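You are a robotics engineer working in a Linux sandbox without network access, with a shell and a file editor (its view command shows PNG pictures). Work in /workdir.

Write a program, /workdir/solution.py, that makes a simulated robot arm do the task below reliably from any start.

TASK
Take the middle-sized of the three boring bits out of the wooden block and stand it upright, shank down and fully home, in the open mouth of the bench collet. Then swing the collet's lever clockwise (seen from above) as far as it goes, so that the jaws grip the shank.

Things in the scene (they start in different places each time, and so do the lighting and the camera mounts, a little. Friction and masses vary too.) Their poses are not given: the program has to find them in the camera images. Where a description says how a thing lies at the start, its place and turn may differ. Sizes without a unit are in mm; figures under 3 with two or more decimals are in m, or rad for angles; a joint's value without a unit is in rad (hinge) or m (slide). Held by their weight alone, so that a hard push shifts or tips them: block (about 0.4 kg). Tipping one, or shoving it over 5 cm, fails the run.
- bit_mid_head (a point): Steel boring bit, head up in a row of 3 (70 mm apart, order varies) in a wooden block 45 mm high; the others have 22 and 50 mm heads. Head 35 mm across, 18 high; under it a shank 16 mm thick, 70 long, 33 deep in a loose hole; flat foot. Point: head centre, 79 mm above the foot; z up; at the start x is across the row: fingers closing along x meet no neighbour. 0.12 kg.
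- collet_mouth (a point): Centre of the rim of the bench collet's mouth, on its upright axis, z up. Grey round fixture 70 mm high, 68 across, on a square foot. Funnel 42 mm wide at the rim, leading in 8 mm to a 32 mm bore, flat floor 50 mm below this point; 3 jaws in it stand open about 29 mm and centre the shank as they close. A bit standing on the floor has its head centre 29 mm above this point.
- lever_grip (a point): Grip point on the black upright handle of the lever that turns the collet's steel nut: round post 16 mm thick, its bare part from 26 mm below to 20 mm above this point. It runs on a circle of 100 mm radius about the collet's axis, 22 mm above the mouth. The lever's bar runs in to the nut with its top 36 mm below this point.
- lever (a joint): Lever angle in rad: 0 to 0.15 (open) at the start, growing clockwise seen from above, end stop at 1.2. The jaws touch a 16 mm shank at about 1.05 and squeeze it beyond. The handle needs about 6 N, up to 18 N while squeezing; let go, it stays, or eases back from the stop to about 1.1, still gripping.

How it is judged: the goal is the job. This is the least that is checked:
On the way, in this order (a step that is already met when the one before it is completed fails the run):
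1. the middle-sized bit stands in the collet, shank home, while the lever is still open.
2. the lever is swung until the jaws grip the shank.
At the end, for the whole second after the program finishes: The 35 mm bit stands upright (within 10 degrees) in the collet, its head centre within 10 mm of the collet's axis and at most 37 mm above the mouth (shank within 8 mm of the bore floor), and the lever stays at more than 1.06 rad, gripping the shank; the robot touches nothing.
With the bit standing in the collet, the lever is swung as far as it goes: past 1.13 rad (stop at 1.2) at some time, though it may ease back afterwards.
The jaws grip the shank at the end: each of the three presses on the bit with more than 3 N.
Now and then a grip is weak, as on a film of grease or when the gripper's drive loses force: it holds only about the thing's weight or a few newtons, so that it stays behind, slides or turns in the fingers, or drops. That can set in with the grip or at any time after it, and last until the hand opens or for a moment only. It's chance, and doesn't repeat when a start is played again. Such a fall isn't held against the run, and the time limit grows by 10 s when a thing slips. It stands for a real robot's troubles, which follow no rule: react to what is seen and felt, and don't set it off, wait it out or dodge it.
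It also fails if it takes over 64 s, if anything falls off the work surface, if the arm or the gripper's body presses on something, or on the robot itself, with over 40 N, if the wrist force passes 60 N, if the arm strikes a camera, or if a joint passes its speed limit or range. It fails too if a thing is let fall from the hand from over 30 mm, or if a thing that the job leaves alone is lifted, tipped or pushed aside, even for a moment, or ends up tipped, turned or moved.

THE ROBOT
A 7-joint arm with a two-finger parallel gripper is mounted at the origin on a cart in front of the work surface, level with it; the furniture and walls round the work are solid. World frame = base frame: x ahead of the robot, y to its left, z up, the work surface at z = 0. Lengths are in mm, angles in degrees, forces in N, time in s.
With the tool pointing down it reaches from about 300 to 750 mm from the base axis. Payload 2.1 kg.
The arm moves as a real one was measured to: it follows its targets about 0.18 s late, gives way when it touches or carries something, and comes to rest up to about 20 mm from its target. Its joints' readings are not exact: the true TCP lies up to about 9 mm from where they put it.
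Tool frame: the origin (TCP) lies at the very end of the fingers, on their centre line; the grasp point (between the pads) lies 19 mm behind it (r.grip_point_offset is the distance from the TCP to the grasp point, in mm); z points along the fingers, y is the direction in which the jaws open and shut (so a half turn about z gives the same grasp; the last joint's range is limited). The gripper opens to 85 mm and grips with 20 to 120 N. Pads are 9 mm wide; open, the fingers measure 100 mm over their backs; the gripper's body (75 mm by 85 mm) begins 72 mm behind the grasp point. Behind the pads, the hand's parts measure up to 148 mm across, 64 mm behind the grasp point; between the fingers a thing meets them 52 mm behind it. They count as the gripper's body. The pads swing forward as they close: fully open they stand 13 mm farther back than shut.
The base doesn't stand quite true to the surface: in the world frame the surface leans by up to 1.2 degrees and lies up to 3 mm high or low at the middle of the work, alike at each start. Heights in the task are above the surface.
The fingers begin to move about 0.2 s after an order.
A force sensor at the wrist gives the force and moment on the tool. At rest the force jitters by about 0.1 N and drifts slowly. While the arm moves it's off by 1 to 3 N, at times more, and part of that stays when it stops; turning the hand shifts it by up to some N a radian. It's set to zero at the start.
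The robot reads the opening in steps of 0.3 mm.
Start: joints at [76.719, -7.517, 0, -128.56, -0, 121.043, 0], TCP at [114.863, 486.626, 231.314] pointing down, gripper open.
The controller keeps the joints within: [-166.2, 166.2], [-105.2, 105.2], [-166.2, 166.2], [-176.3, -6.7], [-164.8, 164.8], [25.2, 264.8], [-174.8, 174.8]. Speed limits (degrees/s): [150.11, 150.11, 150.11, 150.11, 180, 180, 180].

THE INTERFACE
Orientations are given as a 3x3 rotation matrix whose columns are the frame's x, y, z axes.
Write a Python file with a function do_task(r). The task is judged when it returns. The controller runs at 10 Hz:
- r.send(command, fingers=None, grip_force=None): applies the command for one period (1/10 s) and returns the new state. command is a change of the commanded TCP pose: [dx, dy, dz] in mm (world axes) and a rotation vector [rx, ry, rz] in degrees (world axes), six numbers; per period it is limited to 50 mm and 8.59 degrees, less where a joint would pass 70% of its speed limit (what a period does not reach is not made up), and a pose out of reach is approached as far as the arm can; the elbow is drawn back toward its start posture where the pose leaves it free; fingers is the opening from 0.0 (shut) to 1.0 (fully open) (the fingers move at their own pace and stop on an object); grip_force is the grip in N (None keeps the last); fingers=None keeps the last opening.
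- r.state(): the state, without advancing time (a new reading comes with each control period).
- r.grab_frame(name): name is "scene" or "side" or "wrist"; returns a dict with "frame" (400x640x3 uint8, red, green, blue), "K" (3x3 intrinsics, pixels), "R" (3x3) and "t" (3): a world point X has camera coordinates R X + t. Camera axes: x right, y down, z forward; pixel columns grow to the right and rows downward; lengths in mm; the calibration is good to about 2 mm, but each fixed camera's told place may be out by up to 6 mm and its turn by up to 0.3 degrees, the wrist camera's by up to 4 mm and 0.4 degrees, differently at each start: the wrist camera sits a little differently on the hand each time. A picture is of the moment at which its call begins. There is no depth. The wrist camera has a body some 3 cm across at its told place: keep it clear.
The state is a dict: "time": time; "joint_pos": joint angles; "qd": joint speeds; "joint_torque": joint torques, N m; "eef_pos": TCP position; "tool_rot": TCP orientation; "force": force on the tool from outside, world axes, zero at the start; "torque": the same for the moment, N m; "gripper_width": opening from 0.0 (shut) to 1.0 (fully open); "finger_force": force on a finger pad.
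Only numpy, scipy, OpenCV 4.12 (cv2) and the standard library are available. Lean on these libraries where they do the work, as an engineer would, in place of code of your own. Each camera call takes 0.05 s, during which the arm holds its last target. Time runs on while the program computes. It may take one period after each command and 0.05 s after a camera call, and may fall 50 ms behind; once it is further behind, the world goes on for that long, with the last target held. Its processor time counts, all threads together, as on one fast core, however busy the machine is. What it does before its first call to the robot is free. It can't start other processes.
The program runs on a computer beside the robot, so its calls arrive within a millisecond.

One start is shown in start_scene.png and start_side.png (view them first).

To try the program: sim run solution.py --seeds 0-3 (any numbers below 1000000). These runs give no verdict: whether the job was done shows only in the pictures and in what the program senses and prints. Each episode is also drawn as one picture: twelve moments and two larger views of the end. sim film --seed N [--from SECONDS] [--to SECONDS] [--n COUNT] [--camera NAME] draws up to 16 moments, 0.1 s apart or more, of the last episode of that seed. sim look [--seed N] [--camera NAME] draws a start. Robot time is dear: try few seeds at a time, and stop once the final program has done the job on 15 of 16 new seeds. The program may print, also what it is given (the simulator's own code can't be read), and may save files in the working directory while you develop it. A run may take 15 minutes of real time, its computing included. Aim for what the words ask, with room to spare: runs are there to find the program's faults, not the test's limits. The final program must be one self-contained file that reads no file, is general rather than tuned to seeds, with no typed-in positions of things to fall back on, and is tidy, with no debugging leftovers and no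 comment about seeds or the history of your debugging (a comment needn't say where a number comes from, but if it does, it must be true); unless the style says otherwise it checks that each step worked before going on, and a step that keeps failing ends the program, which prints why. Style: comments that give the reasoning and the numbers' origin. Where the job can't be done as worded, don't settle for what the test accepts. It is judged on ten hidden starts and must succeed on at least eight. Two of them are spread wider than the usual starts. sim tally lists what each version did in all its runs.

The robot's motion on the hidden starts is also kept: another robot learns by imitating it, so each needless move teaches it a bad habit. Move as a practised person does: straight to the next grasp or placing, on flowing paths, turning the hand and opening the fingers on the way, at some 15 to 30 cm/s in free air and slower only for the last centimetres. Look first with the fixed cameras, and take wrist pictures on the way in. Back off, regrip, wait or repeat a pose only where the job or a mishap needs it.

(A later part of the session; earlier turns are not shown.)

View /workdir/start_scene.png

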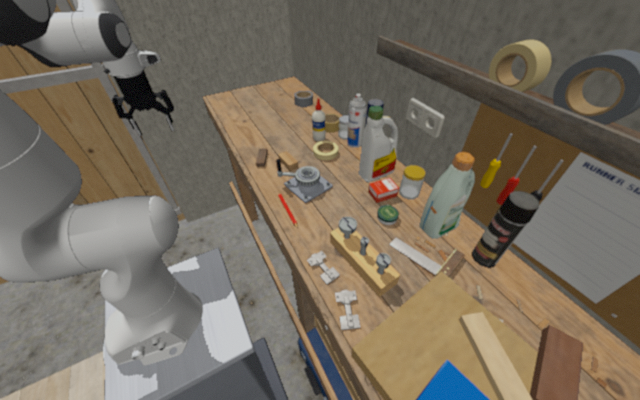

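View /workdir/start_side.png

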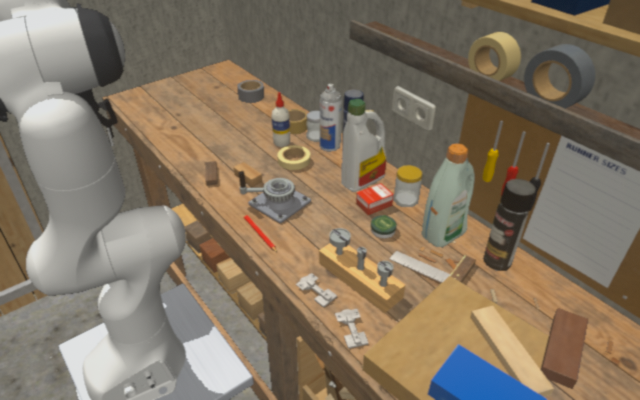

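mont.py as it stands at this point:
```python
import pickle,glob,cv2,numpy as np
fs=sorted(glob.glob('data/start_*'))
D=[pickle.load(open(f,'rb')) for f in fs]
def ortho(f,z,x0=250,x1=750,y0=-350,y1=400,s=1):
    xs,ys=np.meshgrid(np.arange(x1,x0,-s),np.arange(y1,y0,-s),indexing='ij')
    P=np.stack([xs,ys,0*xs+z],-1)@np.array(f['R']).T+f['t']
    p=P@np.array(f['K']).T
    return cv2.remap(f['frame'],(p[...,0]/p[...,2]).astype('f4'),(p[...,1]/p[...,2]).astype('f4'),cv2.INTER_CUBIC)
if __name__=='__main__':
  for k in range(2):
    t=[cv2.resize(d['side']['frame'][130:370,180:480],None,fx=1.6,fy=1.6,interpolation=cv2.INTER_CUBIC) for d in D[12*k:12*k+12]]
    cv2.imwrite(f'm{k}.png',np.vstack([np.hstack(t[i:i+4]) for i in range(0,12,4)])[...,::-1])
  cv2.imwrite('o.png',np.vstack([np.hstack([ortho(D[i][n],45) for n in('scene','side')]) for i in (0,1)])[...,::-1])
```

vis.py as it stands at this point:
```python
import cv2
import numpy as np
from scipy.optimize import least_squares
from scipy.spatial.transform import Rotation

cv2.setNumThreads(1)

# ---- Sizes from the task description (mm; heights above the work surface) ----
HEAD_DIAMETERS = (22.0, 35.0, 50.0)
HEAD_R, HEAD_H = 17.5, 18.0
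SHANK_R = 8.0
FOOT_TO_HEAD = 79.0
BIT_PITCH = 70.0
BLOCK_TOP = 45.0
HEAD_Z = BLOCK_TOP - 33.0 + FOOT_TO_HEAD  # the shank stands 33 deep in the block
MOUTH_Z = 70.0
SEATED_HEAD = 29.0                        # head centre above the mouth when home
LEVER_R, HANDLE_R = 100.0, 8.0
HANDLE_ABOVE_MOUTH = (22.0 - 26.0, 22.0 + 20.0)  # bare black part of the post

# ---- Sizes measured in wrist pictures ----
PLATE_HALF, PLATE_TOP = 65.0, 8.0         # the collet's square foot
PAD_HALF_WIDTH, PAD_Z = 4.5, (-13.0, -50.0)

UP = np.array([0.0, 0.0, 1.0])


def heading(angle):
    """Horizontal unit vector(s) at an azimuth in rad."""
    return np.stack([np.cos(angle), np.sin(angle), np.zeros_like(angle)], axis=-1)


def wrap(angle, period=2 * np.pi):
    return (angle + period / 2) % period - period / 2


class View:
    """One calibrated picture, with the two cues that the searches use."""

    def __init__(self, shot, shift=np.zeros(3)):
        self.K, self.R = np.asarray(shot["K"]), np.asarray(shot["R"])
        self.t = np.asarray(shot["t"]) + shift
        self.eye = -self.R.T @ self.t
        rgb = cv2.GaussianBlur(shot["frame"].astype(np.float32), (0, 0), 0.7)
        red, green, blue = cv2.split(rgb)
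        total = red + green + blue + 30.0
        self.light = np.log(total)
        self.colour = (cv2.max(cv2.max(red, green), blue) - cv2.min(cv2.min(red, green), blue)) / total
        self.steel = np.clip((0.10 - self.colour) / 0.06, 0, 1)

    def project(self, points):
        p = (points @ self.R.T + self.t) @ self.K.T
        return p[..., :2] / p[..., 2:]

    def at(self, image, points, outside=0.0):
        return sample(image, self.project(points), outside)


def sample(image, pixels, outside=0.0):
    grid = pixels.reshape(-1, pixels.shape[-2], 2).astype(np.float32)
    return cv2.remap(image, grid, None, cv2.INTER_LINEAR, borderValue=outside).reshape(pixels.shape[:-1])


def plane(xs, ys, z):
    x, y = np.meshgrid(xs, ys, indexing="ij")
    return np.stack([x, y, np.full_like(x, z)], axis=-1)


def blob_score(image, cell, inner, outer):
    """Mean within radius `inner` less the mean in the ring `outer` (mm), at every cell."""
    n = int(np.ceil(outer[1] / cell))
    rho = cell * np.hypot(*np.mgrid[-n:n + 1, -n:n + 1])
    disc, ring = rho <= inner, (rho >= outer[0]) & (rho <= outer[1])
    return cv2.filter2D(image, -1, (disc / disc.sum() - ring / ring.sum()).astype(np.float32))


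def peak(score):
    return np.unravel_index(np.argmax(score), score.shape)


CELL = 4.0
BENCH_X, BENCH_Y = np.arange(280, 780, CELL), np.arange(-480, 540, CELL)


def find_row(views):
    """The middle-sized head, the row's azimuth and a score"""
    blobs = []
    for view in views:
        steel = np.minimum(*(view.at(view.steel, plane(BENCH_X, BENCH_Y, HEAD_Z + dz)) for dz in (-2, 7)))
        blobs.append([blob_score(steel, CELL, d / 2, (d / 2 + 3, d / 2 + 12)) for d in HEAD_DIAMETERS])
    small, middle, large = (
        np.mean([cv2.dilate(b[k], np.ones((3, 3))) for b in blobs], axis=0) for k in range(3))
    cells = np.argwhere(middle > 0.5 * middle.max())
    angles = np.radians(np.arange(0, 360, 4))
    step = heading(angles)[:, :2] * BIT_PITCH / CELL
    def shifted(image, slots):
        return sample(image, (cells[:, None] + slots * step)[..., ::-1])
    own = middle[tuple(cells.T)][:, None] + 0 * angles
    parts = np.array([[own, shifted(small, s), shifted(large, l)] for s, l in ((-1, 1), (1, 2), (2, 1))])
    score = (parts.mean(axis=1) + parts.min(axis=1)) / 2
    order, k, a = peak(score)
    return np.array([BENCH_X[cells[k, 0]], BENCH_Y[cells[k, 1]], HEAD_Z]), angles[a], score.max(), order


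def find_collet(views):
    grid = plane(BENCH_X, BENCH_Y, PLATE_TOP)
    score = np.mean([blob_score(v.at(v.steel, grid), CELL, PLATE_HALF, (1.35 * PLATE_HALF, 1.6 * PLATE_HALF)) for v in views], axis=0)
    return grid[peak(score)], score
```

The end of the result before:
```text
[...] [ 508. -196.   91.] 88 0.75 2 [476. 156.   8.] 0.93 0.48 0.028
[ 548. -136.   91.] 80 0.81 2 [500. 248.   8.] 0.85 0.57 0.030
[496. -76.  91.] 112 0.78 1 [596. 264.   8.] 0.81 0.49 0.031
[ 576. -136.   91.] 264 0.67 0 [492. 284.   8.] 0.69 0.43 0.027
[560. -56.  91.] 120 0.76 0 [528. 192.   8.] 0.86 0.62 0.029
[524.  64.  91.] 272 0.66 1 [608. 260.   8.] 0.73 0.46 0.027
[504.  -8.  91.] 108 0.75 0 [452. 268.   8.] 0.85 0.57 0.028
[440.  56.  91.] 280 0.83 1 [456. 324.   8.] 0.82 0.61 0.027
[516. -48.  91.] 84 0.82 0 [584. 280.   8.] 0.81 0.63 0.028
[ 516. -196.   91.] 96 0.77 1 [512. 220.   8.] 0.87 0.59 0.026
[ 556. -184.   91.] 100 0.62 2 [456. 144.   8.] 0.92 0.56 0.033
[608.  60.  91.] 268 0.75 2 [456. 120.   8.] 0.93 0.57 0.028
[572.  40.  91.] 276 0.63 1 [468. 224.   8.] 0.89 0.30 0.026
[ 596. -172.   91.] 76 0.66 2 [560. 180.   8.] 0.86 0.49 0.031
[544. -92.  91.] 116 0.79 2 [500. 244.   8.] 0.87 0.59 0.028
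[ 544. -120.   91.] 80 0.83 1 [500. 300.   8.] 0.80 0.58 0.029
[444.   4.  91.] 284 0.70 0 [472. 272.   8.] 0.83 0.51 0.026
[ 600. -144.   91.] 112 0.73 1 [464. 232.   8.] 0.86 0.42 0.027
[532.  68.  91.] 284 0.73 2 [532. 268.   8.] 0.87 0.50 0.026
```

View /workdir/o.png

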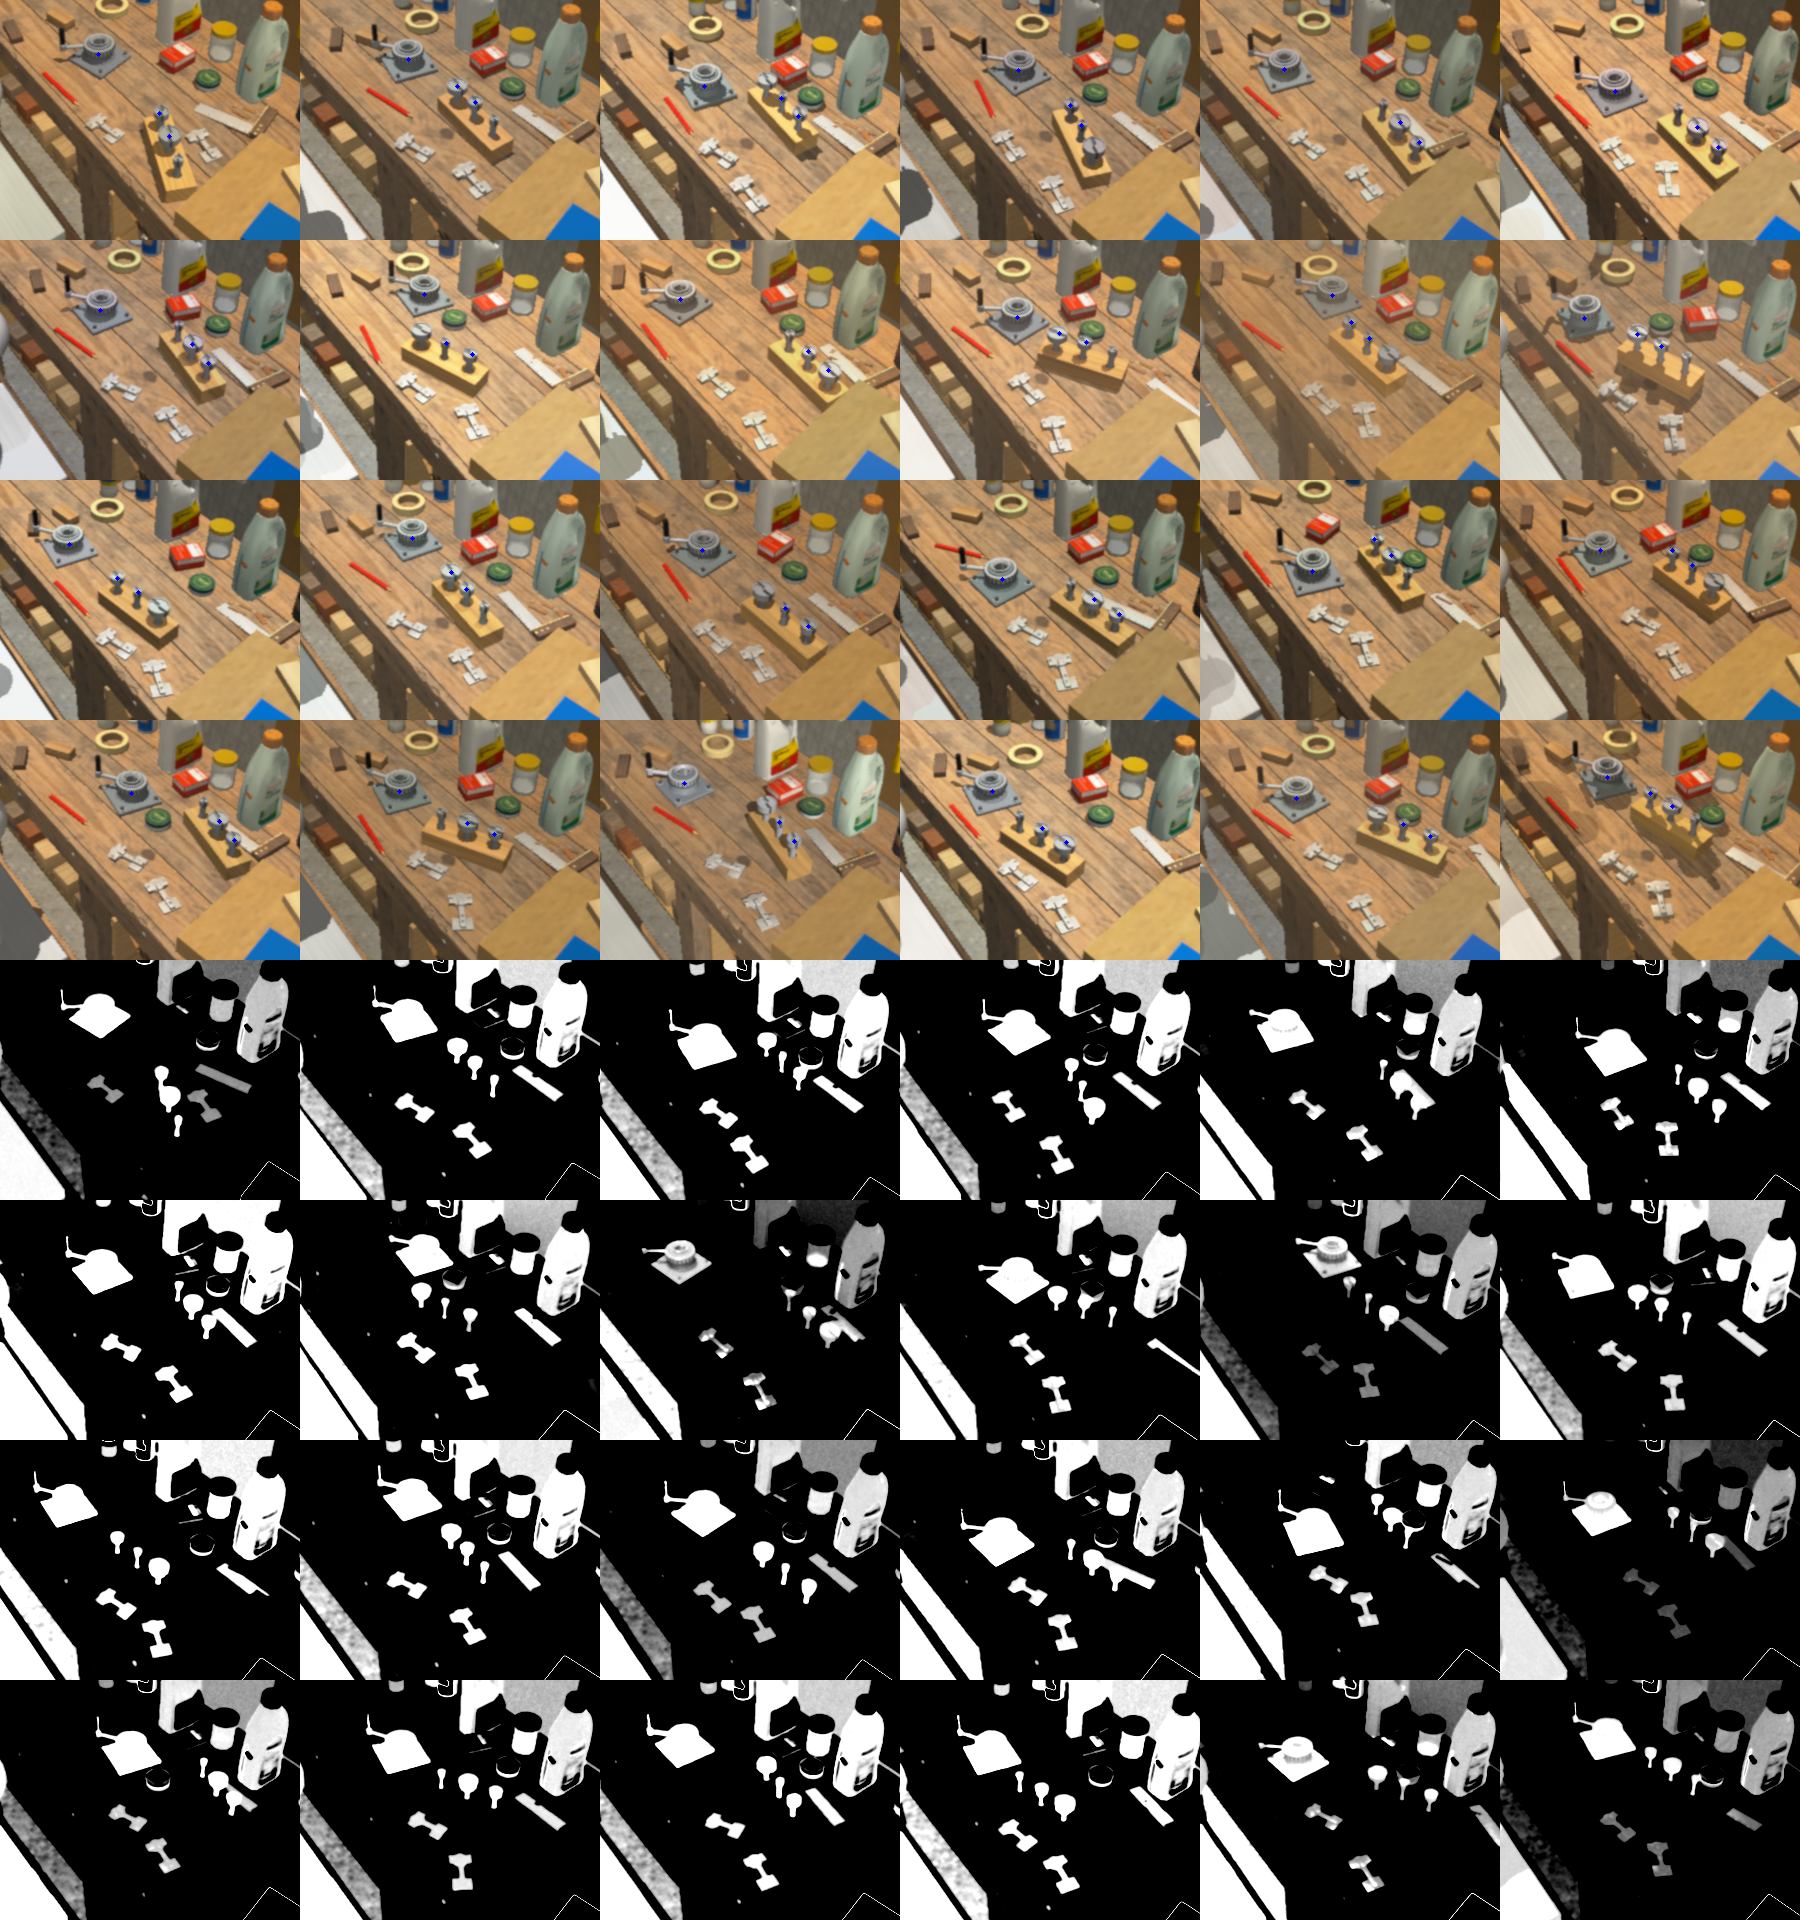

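```bash
cd /workdir; python3 - <<'E'
s=open('vis.py').read()
a=s.index('class View');b=s.index('    def project')
s=s[:a]+'''class View:
    """One calibrated picture and the cues drawn from it.

    The hand throws hard shadows, so the cues are ratios: `light` is log brightness,
    `colour` is saturation (wood 0.12 and up, steel about 0) and `steel` maps that to 0..1.
    """

    def __init__(self, shot, balance, mount_shift=0.0):
        self.K, self.R = np.asarray(shot["K"]), np.asarray(shot["R"])
        self.t = np.asarray(shot["t"]) + mount_shift
        self.eye = -self.R.T @ self.t
        rgb = cv2.GaussianBlur(shot["frame"].astype(np.float32), (0, 0), 0.6)
        red, green, blue = (c * float(gain) for c, gain in zip(cv2.split(rgb), balance))
        total = red + green + blue + 30.0  # the 30 keeps noise in black pixels out of the ratios
        self.light = np.log(total)
        self.colour = (cv2.max(cv2.max(red, green), blue) - cv2.min(cv2.min(red, green), blue)) / total
        self.steel = np.clip((0.10 - self.colour) / 0.06, 0, 1)

'''+s[b:]
a=s.index('def sample')
s=s[:a]+'''def white_balance(shot):
    """Channel gains that make the bright, nearly colourless pixels (arm, floor) grey."""
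    rgb = shot["frame"][::4, ::4].reshape(-1, 3).astype(float)
    total = rgb.sum(axis=1)
    pale = rgb[(np.ptp(rgb, axis=1) < 0.09 * total) & (total > 300) & (rgb.max(axis=1) < 250)]
    if len(pale) < 100:
        return np.ones(3)
    tint = np.median(pale / pale.mean(axis=1, keepdims=True), axis=0)
    return 1.0 / tint


'''+s[a:]
a=s.index('def find_collet')
s=s[:a]+'''
RIM = heading(np.linspace(0, 2 * np.pi, 32, endpoint=False))


def post(base, radius, low, high):
    """Corner points of an upright cylinder."""
    return np.vstack([base + radius * RIM + z * UP for z in (low, high)])


def head_solid(centre):
    return [post(centre, HEAD_R, -HEAD_H / 2, HEAD_H / 2)]


def plate_solid(pose):
    """The collet's foot, for a pose (mouth x, y, z, turn)."""
    corners = pose[:3] + np.sqrt(2) * PLATE_HALF * heading(pose[3] + np.pi / 4 + np.arange(4) * np.pi / 2)
    return [np.vstack([corners + (z - MOUTH_Z) * UP for z in (0.0, PLATE_TOP)])]


def handle_solid(mouth, azimuth):
    return [post(mouth + LEVER_R * heading(azimuth), HANDLE_R, *HANDLE_ABOVE_MOUTH)]


def fit_outline(view, cue, min_step, solids, guess, spread, reaches, last_row=np.inf):
    """Move convex solids until their outlines lie where `cue` steps up going outward.

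    solids(x) gives each solid's corner points; `spread` is how far x may be from `guess`;
    `reaches` is the search distance in pixels for each round; the hand hides the picture
    below `last_row`. Returns x and the share of the visible outline that found its edge.
    """
    guess = np.asarray(guess, float)
    x = guess
    height, width = cue.shape

    def corners(x):
        return [view.project(points) for points in solids(x)]

    for reach in reaches:
        # Stations every 2 pixels along the hulls, as blends of the projected corners.
        hulls = corners(x)
        pixels = np.vstack(hulls)
        if np.abs(pixels).max() > 4 * width:
            return guess, 0.0
        first, second, blend, count = [], [], [], 0
        for hull in hulls:
            ring = cv2.convexHull(hull.astype(np.float32), returnPoints=False).ravel()
            ring = np.append(ring, ring[0])
            run = np.append(0, np.cumsum(np.linalg.norm(np.diff(hull[ring], axis=0), axis=1)))
            side, part = np.divmod(np.interp(np.arange(1, run[-1], 2), run, np.arange(len(run))), 1)
            first.append(count + ring[side.astype(int)])
            second.append(count + ring[side.astype(int) + 1])
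            blend.append(part)
            count += len(hull)
        first, second, blend = (np.concatenate(a) for a in (first, second, blend))

        def stations(pixels):
            return pixels[first] + blend[:, None] * (pixels[second] - pixels[first])

        here = stations(pixels)
        along = pixels[second] - pixels[first]
        normal = along[:, ::-1] * [1, -1] / np.linalg.norm(along, axis=1, keepdims=True)
        seen = np.all((here > 3) & (here < [width - 4, min(height - 4, last_row)]), axis=1)
        if seen.sum() < 12:
            return guess, 0.0

        # The strongest step across 2 pixels on each normal, nearer ones slightly preferred.
        offsets = np.arange(-reach - 1, reach + 1.1, 0.25)
        profile = sample(cue, here[:, None] + offsets[:, None] * normal[:, None], np.nan)
        steps, offsets = np.nan_to_num(profile[:, 8:] - profile[:, :-8]), offsets[4:-4]
        best = np.argmax(steps * (1 - 0.3 * (offsets / reach) ** 2), axis=1)
        found = seen & (steps[np.arange(len(best)), best] > min_step)
        edges = here + offsets[best, None] * normal

        def misses(x):
            return np.sum((stations(np.vstack(corners(x))) - edges) * normal, axis=1)[found]

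        # Edge errors are shared between neighbours, so all stations count as about 16 readings.
        weight, scale = 4 / np.sqrt(seen.sum()), max(0.7, reach / 5)
        def residuals(x):
            m = misses(x)
            return np.append(weight * m / np.sqrt(1 + (m / scale) ** 2 / 2), (x - guess) / spread)
        x = least_squares(residuals, x, x_scale=spread, max_nfev=6).x
    return x, np.sum(np.abs(misses(x)) < 1.2) / seen.sum()


def pad_solids(tcp, tool):
    return [tcp + np.array([[x, y, z] for x in (-PAD_HALF_WIDTH, PAD_HALF_WIDTH) for z in PAD_Z]) @ tool.T for y in (-42.5, 42.5)]


def find_collet(views):
    grid = plane(BENCH_X, BENCH_Y, PLATE_TOP)
    n = int(LEVER_R / CELL) + 4
    circle = (np.abs(CELL * np.hypot(*np.mgrid[-n:n + 1, -n:n + 1]) - LEVER_R) < 12).astype(np.uint8)
    score = 0.0
    for view in views:
        plate = blob_score(view.at(view.steel, grid), CELL, PLATE_HALF, (1.35 * PLATE_HALF, 1.6 * PLATE_HALF))
        score = score + plate + 0.5 * cv2.dilate(handle_score(view, plane(BENCH_X, BENCH_Y, MOUTH_Z)), circle)
    return grid[peak(score)], score


def handle_score(view, feet):
    """How much darker than both its sides an upright post over each point is (0..1)."""
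    sight = feet.reshape(-1, 3).mean(axis=0) - view.eye
    aside = 2 * HANDLE_R * heading(np.arctan2(sight[1], sight[0]) + np.pi / 2)
    contrast = []
    for z in (2.0, 20.0, 38.0):
        left, middle, right = (view.at(view.light, feet + z * UP + k * aside) for k in (-1, 0, 1))
        contrast.append(np.minimum(left, right) - middle)
    return np.clip(np.min(contrast, axis=0), 0, 1)
'''
open('vis.py','w').write(s)
E
cat > t2.py <<'E'
from vis import *
import vis
from mont import D
import time
np.set_printoptions(precision=1,suppress=True,linewidth=200)
T=[];S=[];X=[]
def draw(im,v,sol,k,o):
    for p in sol: cv2.polylines(im,[cv2.convexHull((((v.project(p)-o+.5)*k-.5)*16).astype('i4'))],True,(0,255,0),1,cv2.LINE_AA,4)
for d in D:
    t=time.time()
    vs=[View(d[n],white_balance(d[n])) for n in('side','scene')]
    h,a,s,o=find_row(vs);c,sc=find_collet(vs)
    s1=sc.max();i,j=peak(sc);sc[max(0,i-20):i+20,max(0,j-20):j+20]=0
    out=[]
    for v in vs:
        turns=np.radians(np.arange(-45,45,5))
        sco=[v.at(v.steel,c+80*heading(turns[:,None]+np.pi/4+np.arange(4)*np.pi/2)).mean(1)][0]
        sco=np.angle((sco*np.exp(4j*turns)).sum())/4
        x,q=fit_outline(v,v.colour,.03,plate_solid,[c[0],c[1],70,sco],[15,15,.1,.3],(6,3,2))
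        az=np.radians(np.arange(0,360,1.));hs=handle_score(v,(x[:3]+100*heading(az))[None])[0]
        y,q2=fit_outline(v,v.light,.25,lambda a:handle_solid(x[:3],a[0]),[az[hs.argmax()]],[.2],(4,2))
        out.append((x,y,q,q2))
    w=View(d['wrist'],white_balance(d['wrist']));st=d['state'];P=pad_solids(st['eef_pos'],st['tool_rot'])
    sh,q3=fit_outline(w,w.light,.15,lambda s:[p+st['tool_rot']@s for p in P],[0,0,0],[4,4,4],(10,5,2,2))
    X.append(sh)
    print(h,'%.2f'%s,'%.2f %.2f'%(s1,sc.max()),*[(np.r_[x[:2],np.degrees([x[3],y[0],wrap(y[0]-x[3],np.pi/2)]),q*10,q2*10]) for x,y,q,q2 in out],sh,'%.2f %.3f'%(q3,time.time()-t),100*white_balance(d['wrist']))
    o=(vs[0].project(c)-[55,48]).astype(int);im=cv2.resize(d['side']['frame'][o[1]:o[1]+75,o[0]:o[0]+100],None,fx=3,fy=3,interpolation=cv2.INTER_CUBIC)
    draw(im,vs[0],plate_solid(out[0][0])+handle_solid(out[0][0][:3],out[0][1][0]),3,o);T.append(im)
    im=cv2.resize(d['wrist']['frame'][240:340,140:440],None,fx=2,fy=2,interpolation=cv2.INTER_CUBIC);draw(im,w,[p+st['tool_rot']@sh for p in P],2,np.array([140,240]));S.append(im)
print(np.mean(X,0),np.std(X,0))
cv2.imwrite('o.png',np.vstack([np.hstack(T[i:i+6]) for i in range(0,24,6)]+[np.hstack(S[i:i+3]) for i in range(0,12,3)])[...,::-1])
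E
python3 t2.py
```

View /workdir/o.png

```text
[468. -84.  91.] 0.81 2.60 1.46 [523.6 259.    1.1 160.  -21.1   3.3   8.1] [519.  253.3  13.2 147.3  44.1   7.2   6.5] [ 0.7  3.  -2.4] 0.71 0.105 [ 89.7  99.  114.4]
[516. -60.  91.] 0.81 2.48 1.44 [537.1 243.8 -13.6 124.2 -42.2   7.7   5.7] [544.3 249.7 -13.8 121.3 -44.9   8.    9.4] [ 1.  -1.  -3.1] 0.76 0.093 [ 93.8  98.9 108.4]
[568. -88.  91.] 0.79 2.60 1.43 [498.2 201.9 -11.3 123.4  44.6   8.1   9.5] [490.2 196.8 -12.  125.5 -42.5   8.2   7.1] [ 1.5 -0.4 -1.6] 0.87 0.095 [ 92.4  98.9 110.4]
[516. -52.  91.] 0.82 2.60 1.46 [537.3 192.1   2.5 140.2 -42.3   7.7   5.7] [535.2 196.1   2.7 136.2  43.5   7.7   8.2] [-1.3  0.2 -3.3] 0.77 0.093 [ 92.8  98.6 110.1]
[ 544. -204.   91.] 0.62 2.58 1.67 [480.1 251.2 -11.7 125.5 -42.8   8.    7.6] [479.9 256.1 -11.4 124.9 -43.8   7.8   8.2] [-1.7  0.2  0.9] 0.71 0.097 [ 99.1 100.2 100.7]
[ 508. -196.   91.] 0.83 2.78 1.43 [473.6 155.9  -6.  134.2 -39.8   7.6   7.3] [474.1 151.7  -5.7 135.3 -39.1   7.9   5.6] [-4.  -0.7 -0.7] 0.86 0.092 [101.  100.   99.1]
[ 548. -136.   91.] 0.80 2.61 1.42 [498.  239.2  -3.1 132.4 -44.5   7.7   5.7] [493.6 238.9  -3.1 127.4  40.5   8.3   8.2] [-0.9 -1.  -4.4] 0.85 0.096 [ 96.8  99.2 104.2]
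[496. -76.  91.] 0.80 2.45 1.80 [591.1 256.3  -7.3 131.7 -41.    7.4   6.5] [592.6 252.4  -8.  129.3 -42.7   7.7   9.4] [-0.8  1.3 -2.7] 0.82 0.091 [ 96.7 100.  103.5]
[ 576. -136.   91.] 0.67 2.53 1.51 [487.5 273.2   7.8 142.7  44.9   6.9   8.6] [492.  282.2   8.1 141.9  43.8   7.6   8.8] [-0.3  1.5 -2.7] 0.86 0.092 [101.  100.6  98.5]
[560. -56.  91.] 0.75 2.63 1.52 [519.7 181.4   8.1 146.5 -41.6   7.3  10. ] [524.8 182.4   8.5 141.2  42.6   7.4   5.3] [-1.2 -1.2 -2.4] 0.59 0.095 [ 97.6  99.8 102.7]
[524.  64.  91.] 0.75 2.06 1.26 [600.5 251.5  -6.  134.4 -39.5   7.6  10. ] [605.8 247.7  -6.4 134.1 -39.5   7.7  10. ] [ 1.1  2.6 -0.8] 0.85 0.094 [ 90.1  98.3 114.7]
[504.  -8.  91.] 0.80 2.39 1.35 [457.5 270.4 -12.8 118.7  41.5   8.1  10. ] [447.2 259.1 -13.3 118.9  42.2   8.3   5. ] [ 1.7 -1.  -0.6] 0.85 0.093 [ 92.  100.  109.7]
[440.  56.  91.] 0.84 2.54 1.46 [449.8 319.2  -7.3 126.2  43.4   8.2   5.7] [456.9 314.4  -6.9 124.2  41.1   8.    7.5] [-2.4  0.6 -4.3] 0.84 0.088 [ 97.6  99.8 102.8]
[516. -48.  91.] 0.82 2.58 1.71 [578.9 270.6  -6.7 126.5  43.2   7.8   7.5] [581.7 272.6  -6.5 123.8  40.3   8.2   6.9] [-1.2 -1.7 -3.3] 0.81 0.087 [ 93.9  99.  108.2]
[ 516. -196.   91.] 0.78 2.38 1.41 [508.2 207.4  10.4 143.3  42.9   7.6   9.1] [510.8 216.3  10.7 141.9  41.2   7.6  10. ] [ 0.6 -0.5 -2.4] 0.64 0.091 [ 90.7  99.3 112.4]
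[ 556. -180.   91.] 0.59 2.76 1.43 [451.  139.8   1.2 138.6 -42.6   7.7   5.9] [454.4 138.6   1.5 133.6  42.    8.    7.2] [-1.8  3.4 -1. ] 0.56 0.096 [ 98.  100.  102.1]
[608.  60.  91.] 0.78 2.80 1.36 [455.2 115.5 -13.7 115.8  39.4   8.2   6.4] [455.2 120.2 -13.9 119.3  43.1   8.5   5.3] [ 1.   1.1 -3.4] 0.56 0.089 [ 98.4 100.  101.7]
[572.  40.  91.] 0.67 2.65 1.45 [462.4 212.3  -3.5 136.4 -40.1   7.8   9. ] [468.7 221.6  -3.7 131.9 -44.5   8.2   5.9] [-3.4  0.9 -4.4] 0.84 0.088 [ 96.3  94.3 111. ]
[ 596. -172.   91.] 0.61 2.50 1.42 [557.7 179.3 -11.6 124.9 -43.5   7.9   5.7] [560.3 169.  -11.8 120.1  41.9   8.2   8.8] [ 1.1 -0.3 -4.2] 0.83 0.094 [ 90.3  98.6 113.9]
[544. -92.  91.] 0.81 2.65 1.48 [502.6 238.5 -12.6 120.   42.5   8.1   6.7] [494.2 236.1 -12.4 117.7  40.2   8.3   8.1] [-0.8  2.3 -1.9] 0.68 0.092 [ 94.8  97.6 108.6]
[ 540. -116.   91.] 0.76 2.26 1.69 [494.2 288.6  -0.7 133.3  43.9   7.7   9. ] [495.3 290.7  -1.3 130.2  41.5   7.5   7.5] [-1.2  0.2 -3.2] 0.68 0.092 [ 92.2  98.7 110.9]
[444.   4.  91.] 0.71 2.56 1.38 [464.2 264.2 -11.8 119.2  41.    8.2   5.7] [475.8 278.7 -11.7 120.1  41.8   8.    7.5] [-2.3  0.1 -3. ] 0.86 0.091 [ 96.3  99.2 104.9]
[ 600. -144.   91.] 0.71 2.63 1.45 [464.1 226.5   4.6 141.  -43.6   7.8  10. ] [460.5 224.    4.7 139.3  44.6   7.3   8.8] [ 0.2 -0.4 -1.1] 0.86 0.092 [ 99.8 100.2 100. ]
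[536.  72.  91.] 0.80 2.52 1.54 [524.7 257.4 -11.3 124.4 -44.4   7.6   6.7] [528.9 260.3 -11.4 122.   43.5   8.    8.1] [-0.3 -0.2 -4.7] 0.82 0.094 [ 89.6  98.8 114.9]
[-0.6  0.4 -2.5] [1.5 1.4 1.4]
```

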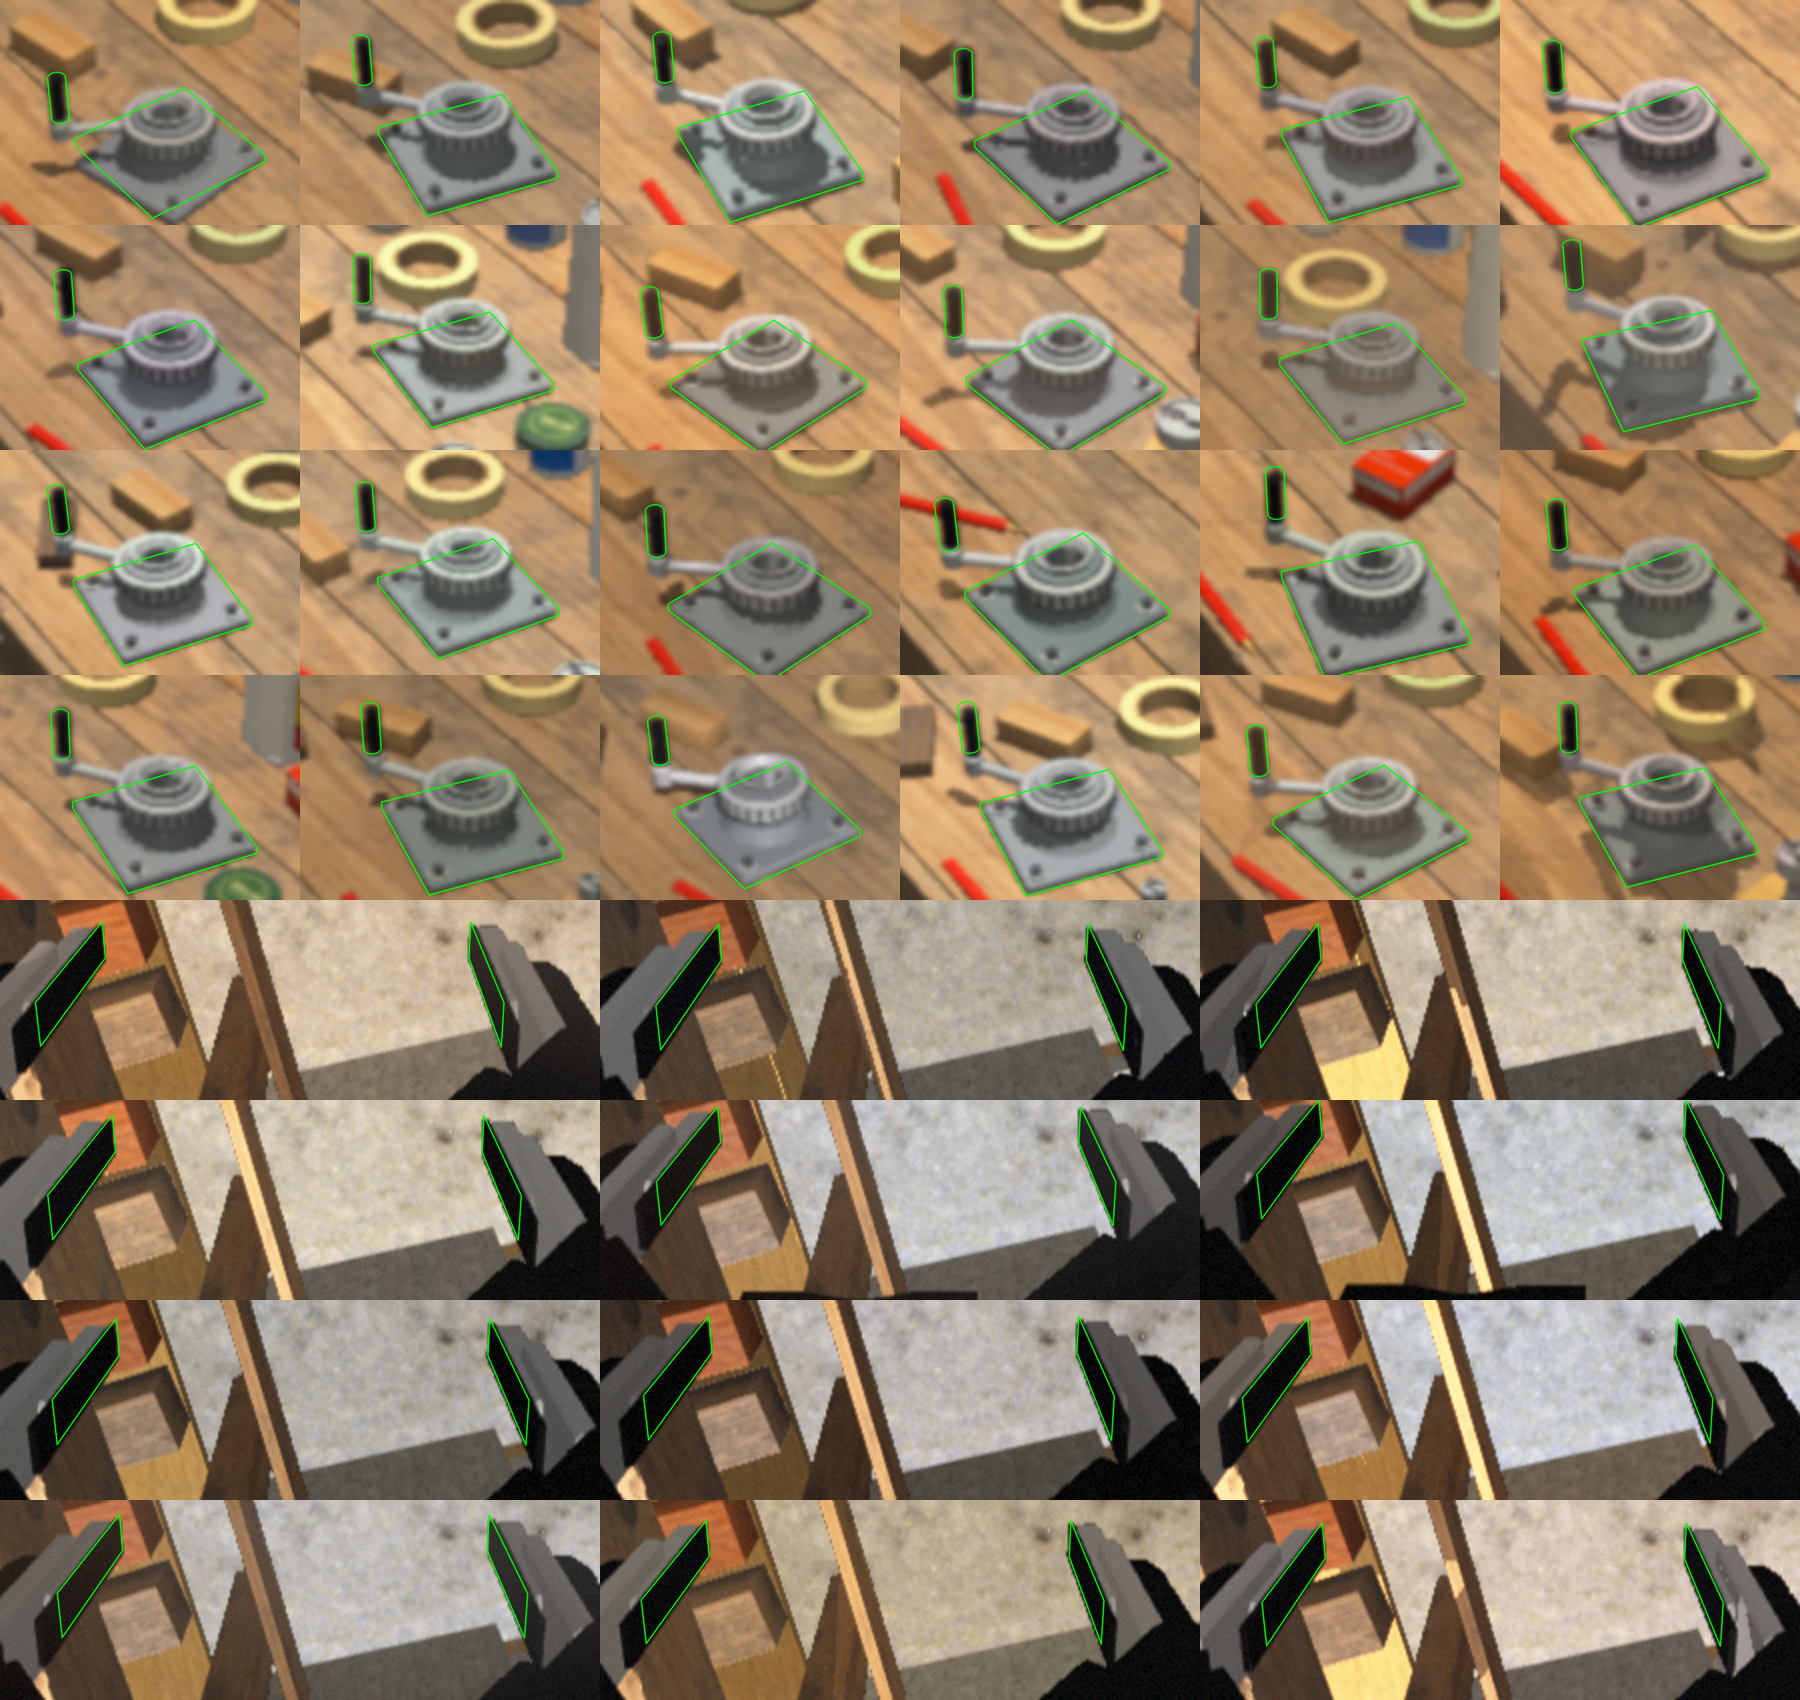

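```bash
cd /workdir; cat > t3.py <<'E'
from vis import *
from mont import D
import pickle,time
np.set_printoptions(precision=1,suppress=True,linewidth=200)
X=[]
for d in D:
    w=View(d['wrist'],white_balance(d['wrist']));st=d['state']
    def sol(s): return [st['eef_pos']+(s[:3]+np.array([[x,y,z] for x in(-s[3],s[3]) for z in(-13,-s[4])]))@st['tool_rot'].T for y in(-s[5],s[5])]
    x,q=fit_outline(w,w.light,.15,sol,[0,0,0,4.5,60,42.5],[4,4,4,1,10,2],(10,5,3,2,2));X.append(np.r_[x,q*10])
print(np.mean(X,0),np.std(X,0));print(np.array(X))
log,fr=pickle.load(open('explore.pkl','rb'))
b=white_balance(D[1]['wrist'])
for f,s in fr[:2]:
    w=View(f,b);t=time.time();x,q=fit_outline(w,w.colour,.04,plate_solid,[540,246,70,-.24],[15,15,8,.2],(24,10,4,2));print(x,q,time.time()-t)
    for rr,z in((16,62),(21,70),(25.5,70),(34,62),(42,60)):
        e=np.hypot(cv2.Sobel(w.light,-1,1,0),cv2.Sobel(w.light,-1,0,1)).clip(0,.4)
        best=max((w.at(e,(x[:3]+[dx,dy,z-70]+r*heading(np.linspace(0,6.28,90)))[None]).mean(),dx,dy,r) for dx in np.arange(-3,3.1,.5) for dy in np.arange(-3,3.1,.5) for r in np.arange(rr-1.5,rr+1.6,.5));print('   ',np.array(best))
for f,s in fr[2:5]:
    w=View(f,b);t=time.time();x,q=fit_outline(w,w.colour,.04,head_solid,[516,-60,91],[15,15,8],(14,6,3,2));print(x,q,time.time()-t)
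E
python3 t3.py
```

```text
[ 0.2  0.4 -1.   5.1 60.4 43.   9.4] [1.3 1.4 0.6 0.1 0.6 0.3 0.2]
[[ 1.1  2.8 -1.4  5.  60.1 42.9  9.3]
 [ 1.3 -1.2 -1.   5.  61.7 42.6  8.9]
 [ 1.8 -0.4 -1.1  5.  59.9 42.6  9.3]
 [-0.1  0.2 -1.1  5.1 60.5 43.3  9.4]
 [-1.8  0.   0.5  5.1 59.5 42.5  9. ]
 [-3.3 -0.7  0.7  5.  59.6 43.   9.4]
 [ 0.5 -0.9 -1.5  5.  61.2 43.4  9.4]
 [ 0.   1.3 -1.   5.  60.4 43.   9.3]
 [ 0.4  1.6 -1.   5.  60.4 42.9  9.6]
 [-0.2 -1.3 -0.8  5.2 60.7 43.1  9.3]
 [ 1.1  2.5 -0.8  4.9 59.2 42.4  9.6]
 [ 1.7 -1.  -0.8  5.  59.8 42.4  9.5]
 [-0.7  0.7 -1.2  5.1 60.6 43.5  9.4]
 [ 0.1 -1.7 -1.1  5.2 60.7 43.2  9.4]
 [ 1.1 -0.7 -1.2  5.1 60.5 42.8  9.4]
 [-0.3  3.9 -1.6  5.2 60.7 43.4  9.3]
 [ 1.8  0.9 -1.8  5.2 60.8 43.   9.3]
 [-1.8  1.1 -0.8  5.  60.7 43.6  9.4]
 [ 2.1 -0.2 -2.   5.1 60.7 43.1  9.6]
 [ 0.1  2.3 -0.9  5.1 60.1 42.8  9.4]
 [-0.1  0.1 -1.1  5.2 60.7 43.2  9.3]
 [-1.2  0.2 -0.6  5.  60.4 43.2  9.6]
 [ 0.5 -0.4 -0.5  5.  59.7 42.6  9.7]
 [ 1.2  0.  -1.8  5.  61.  43.4  9.4]]
[551.3 237.9  77.7  -0.2] 0.9393939393939394 0.013947725296020508
    [ 0.4 -1.   2.  17. ]
    [ 0.3  2.5 -1.  21. ]
    [ 0.4 -1.5  2.  25. ]
    [ 0.4 -1.5  1.5 34. ]
    [ 0.4 -1.   1.5 41.5]
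[549.6 239.8  75.2  -0.2] 0.9281045751633987 0.012910604476928711
    [ 0.4 -0.5  1.5 16.5]
    [ 0.3  1.5  1.  22.5]
    [ 0.3 -1.   2.  25. ]
    [ 0.4 -1.5  1.  34. ]
    [ 0.4 -1.   1.5 41.5]
[520.1 -68.1 100.4] 0.9879518072289156 0.008123397827148438
[518.4 -67.8  99.9] 0.896551724137931 0.00780940055847168
[518.6 -66.4  99.1] 0.8514851485148515 0.008259057998657227
```

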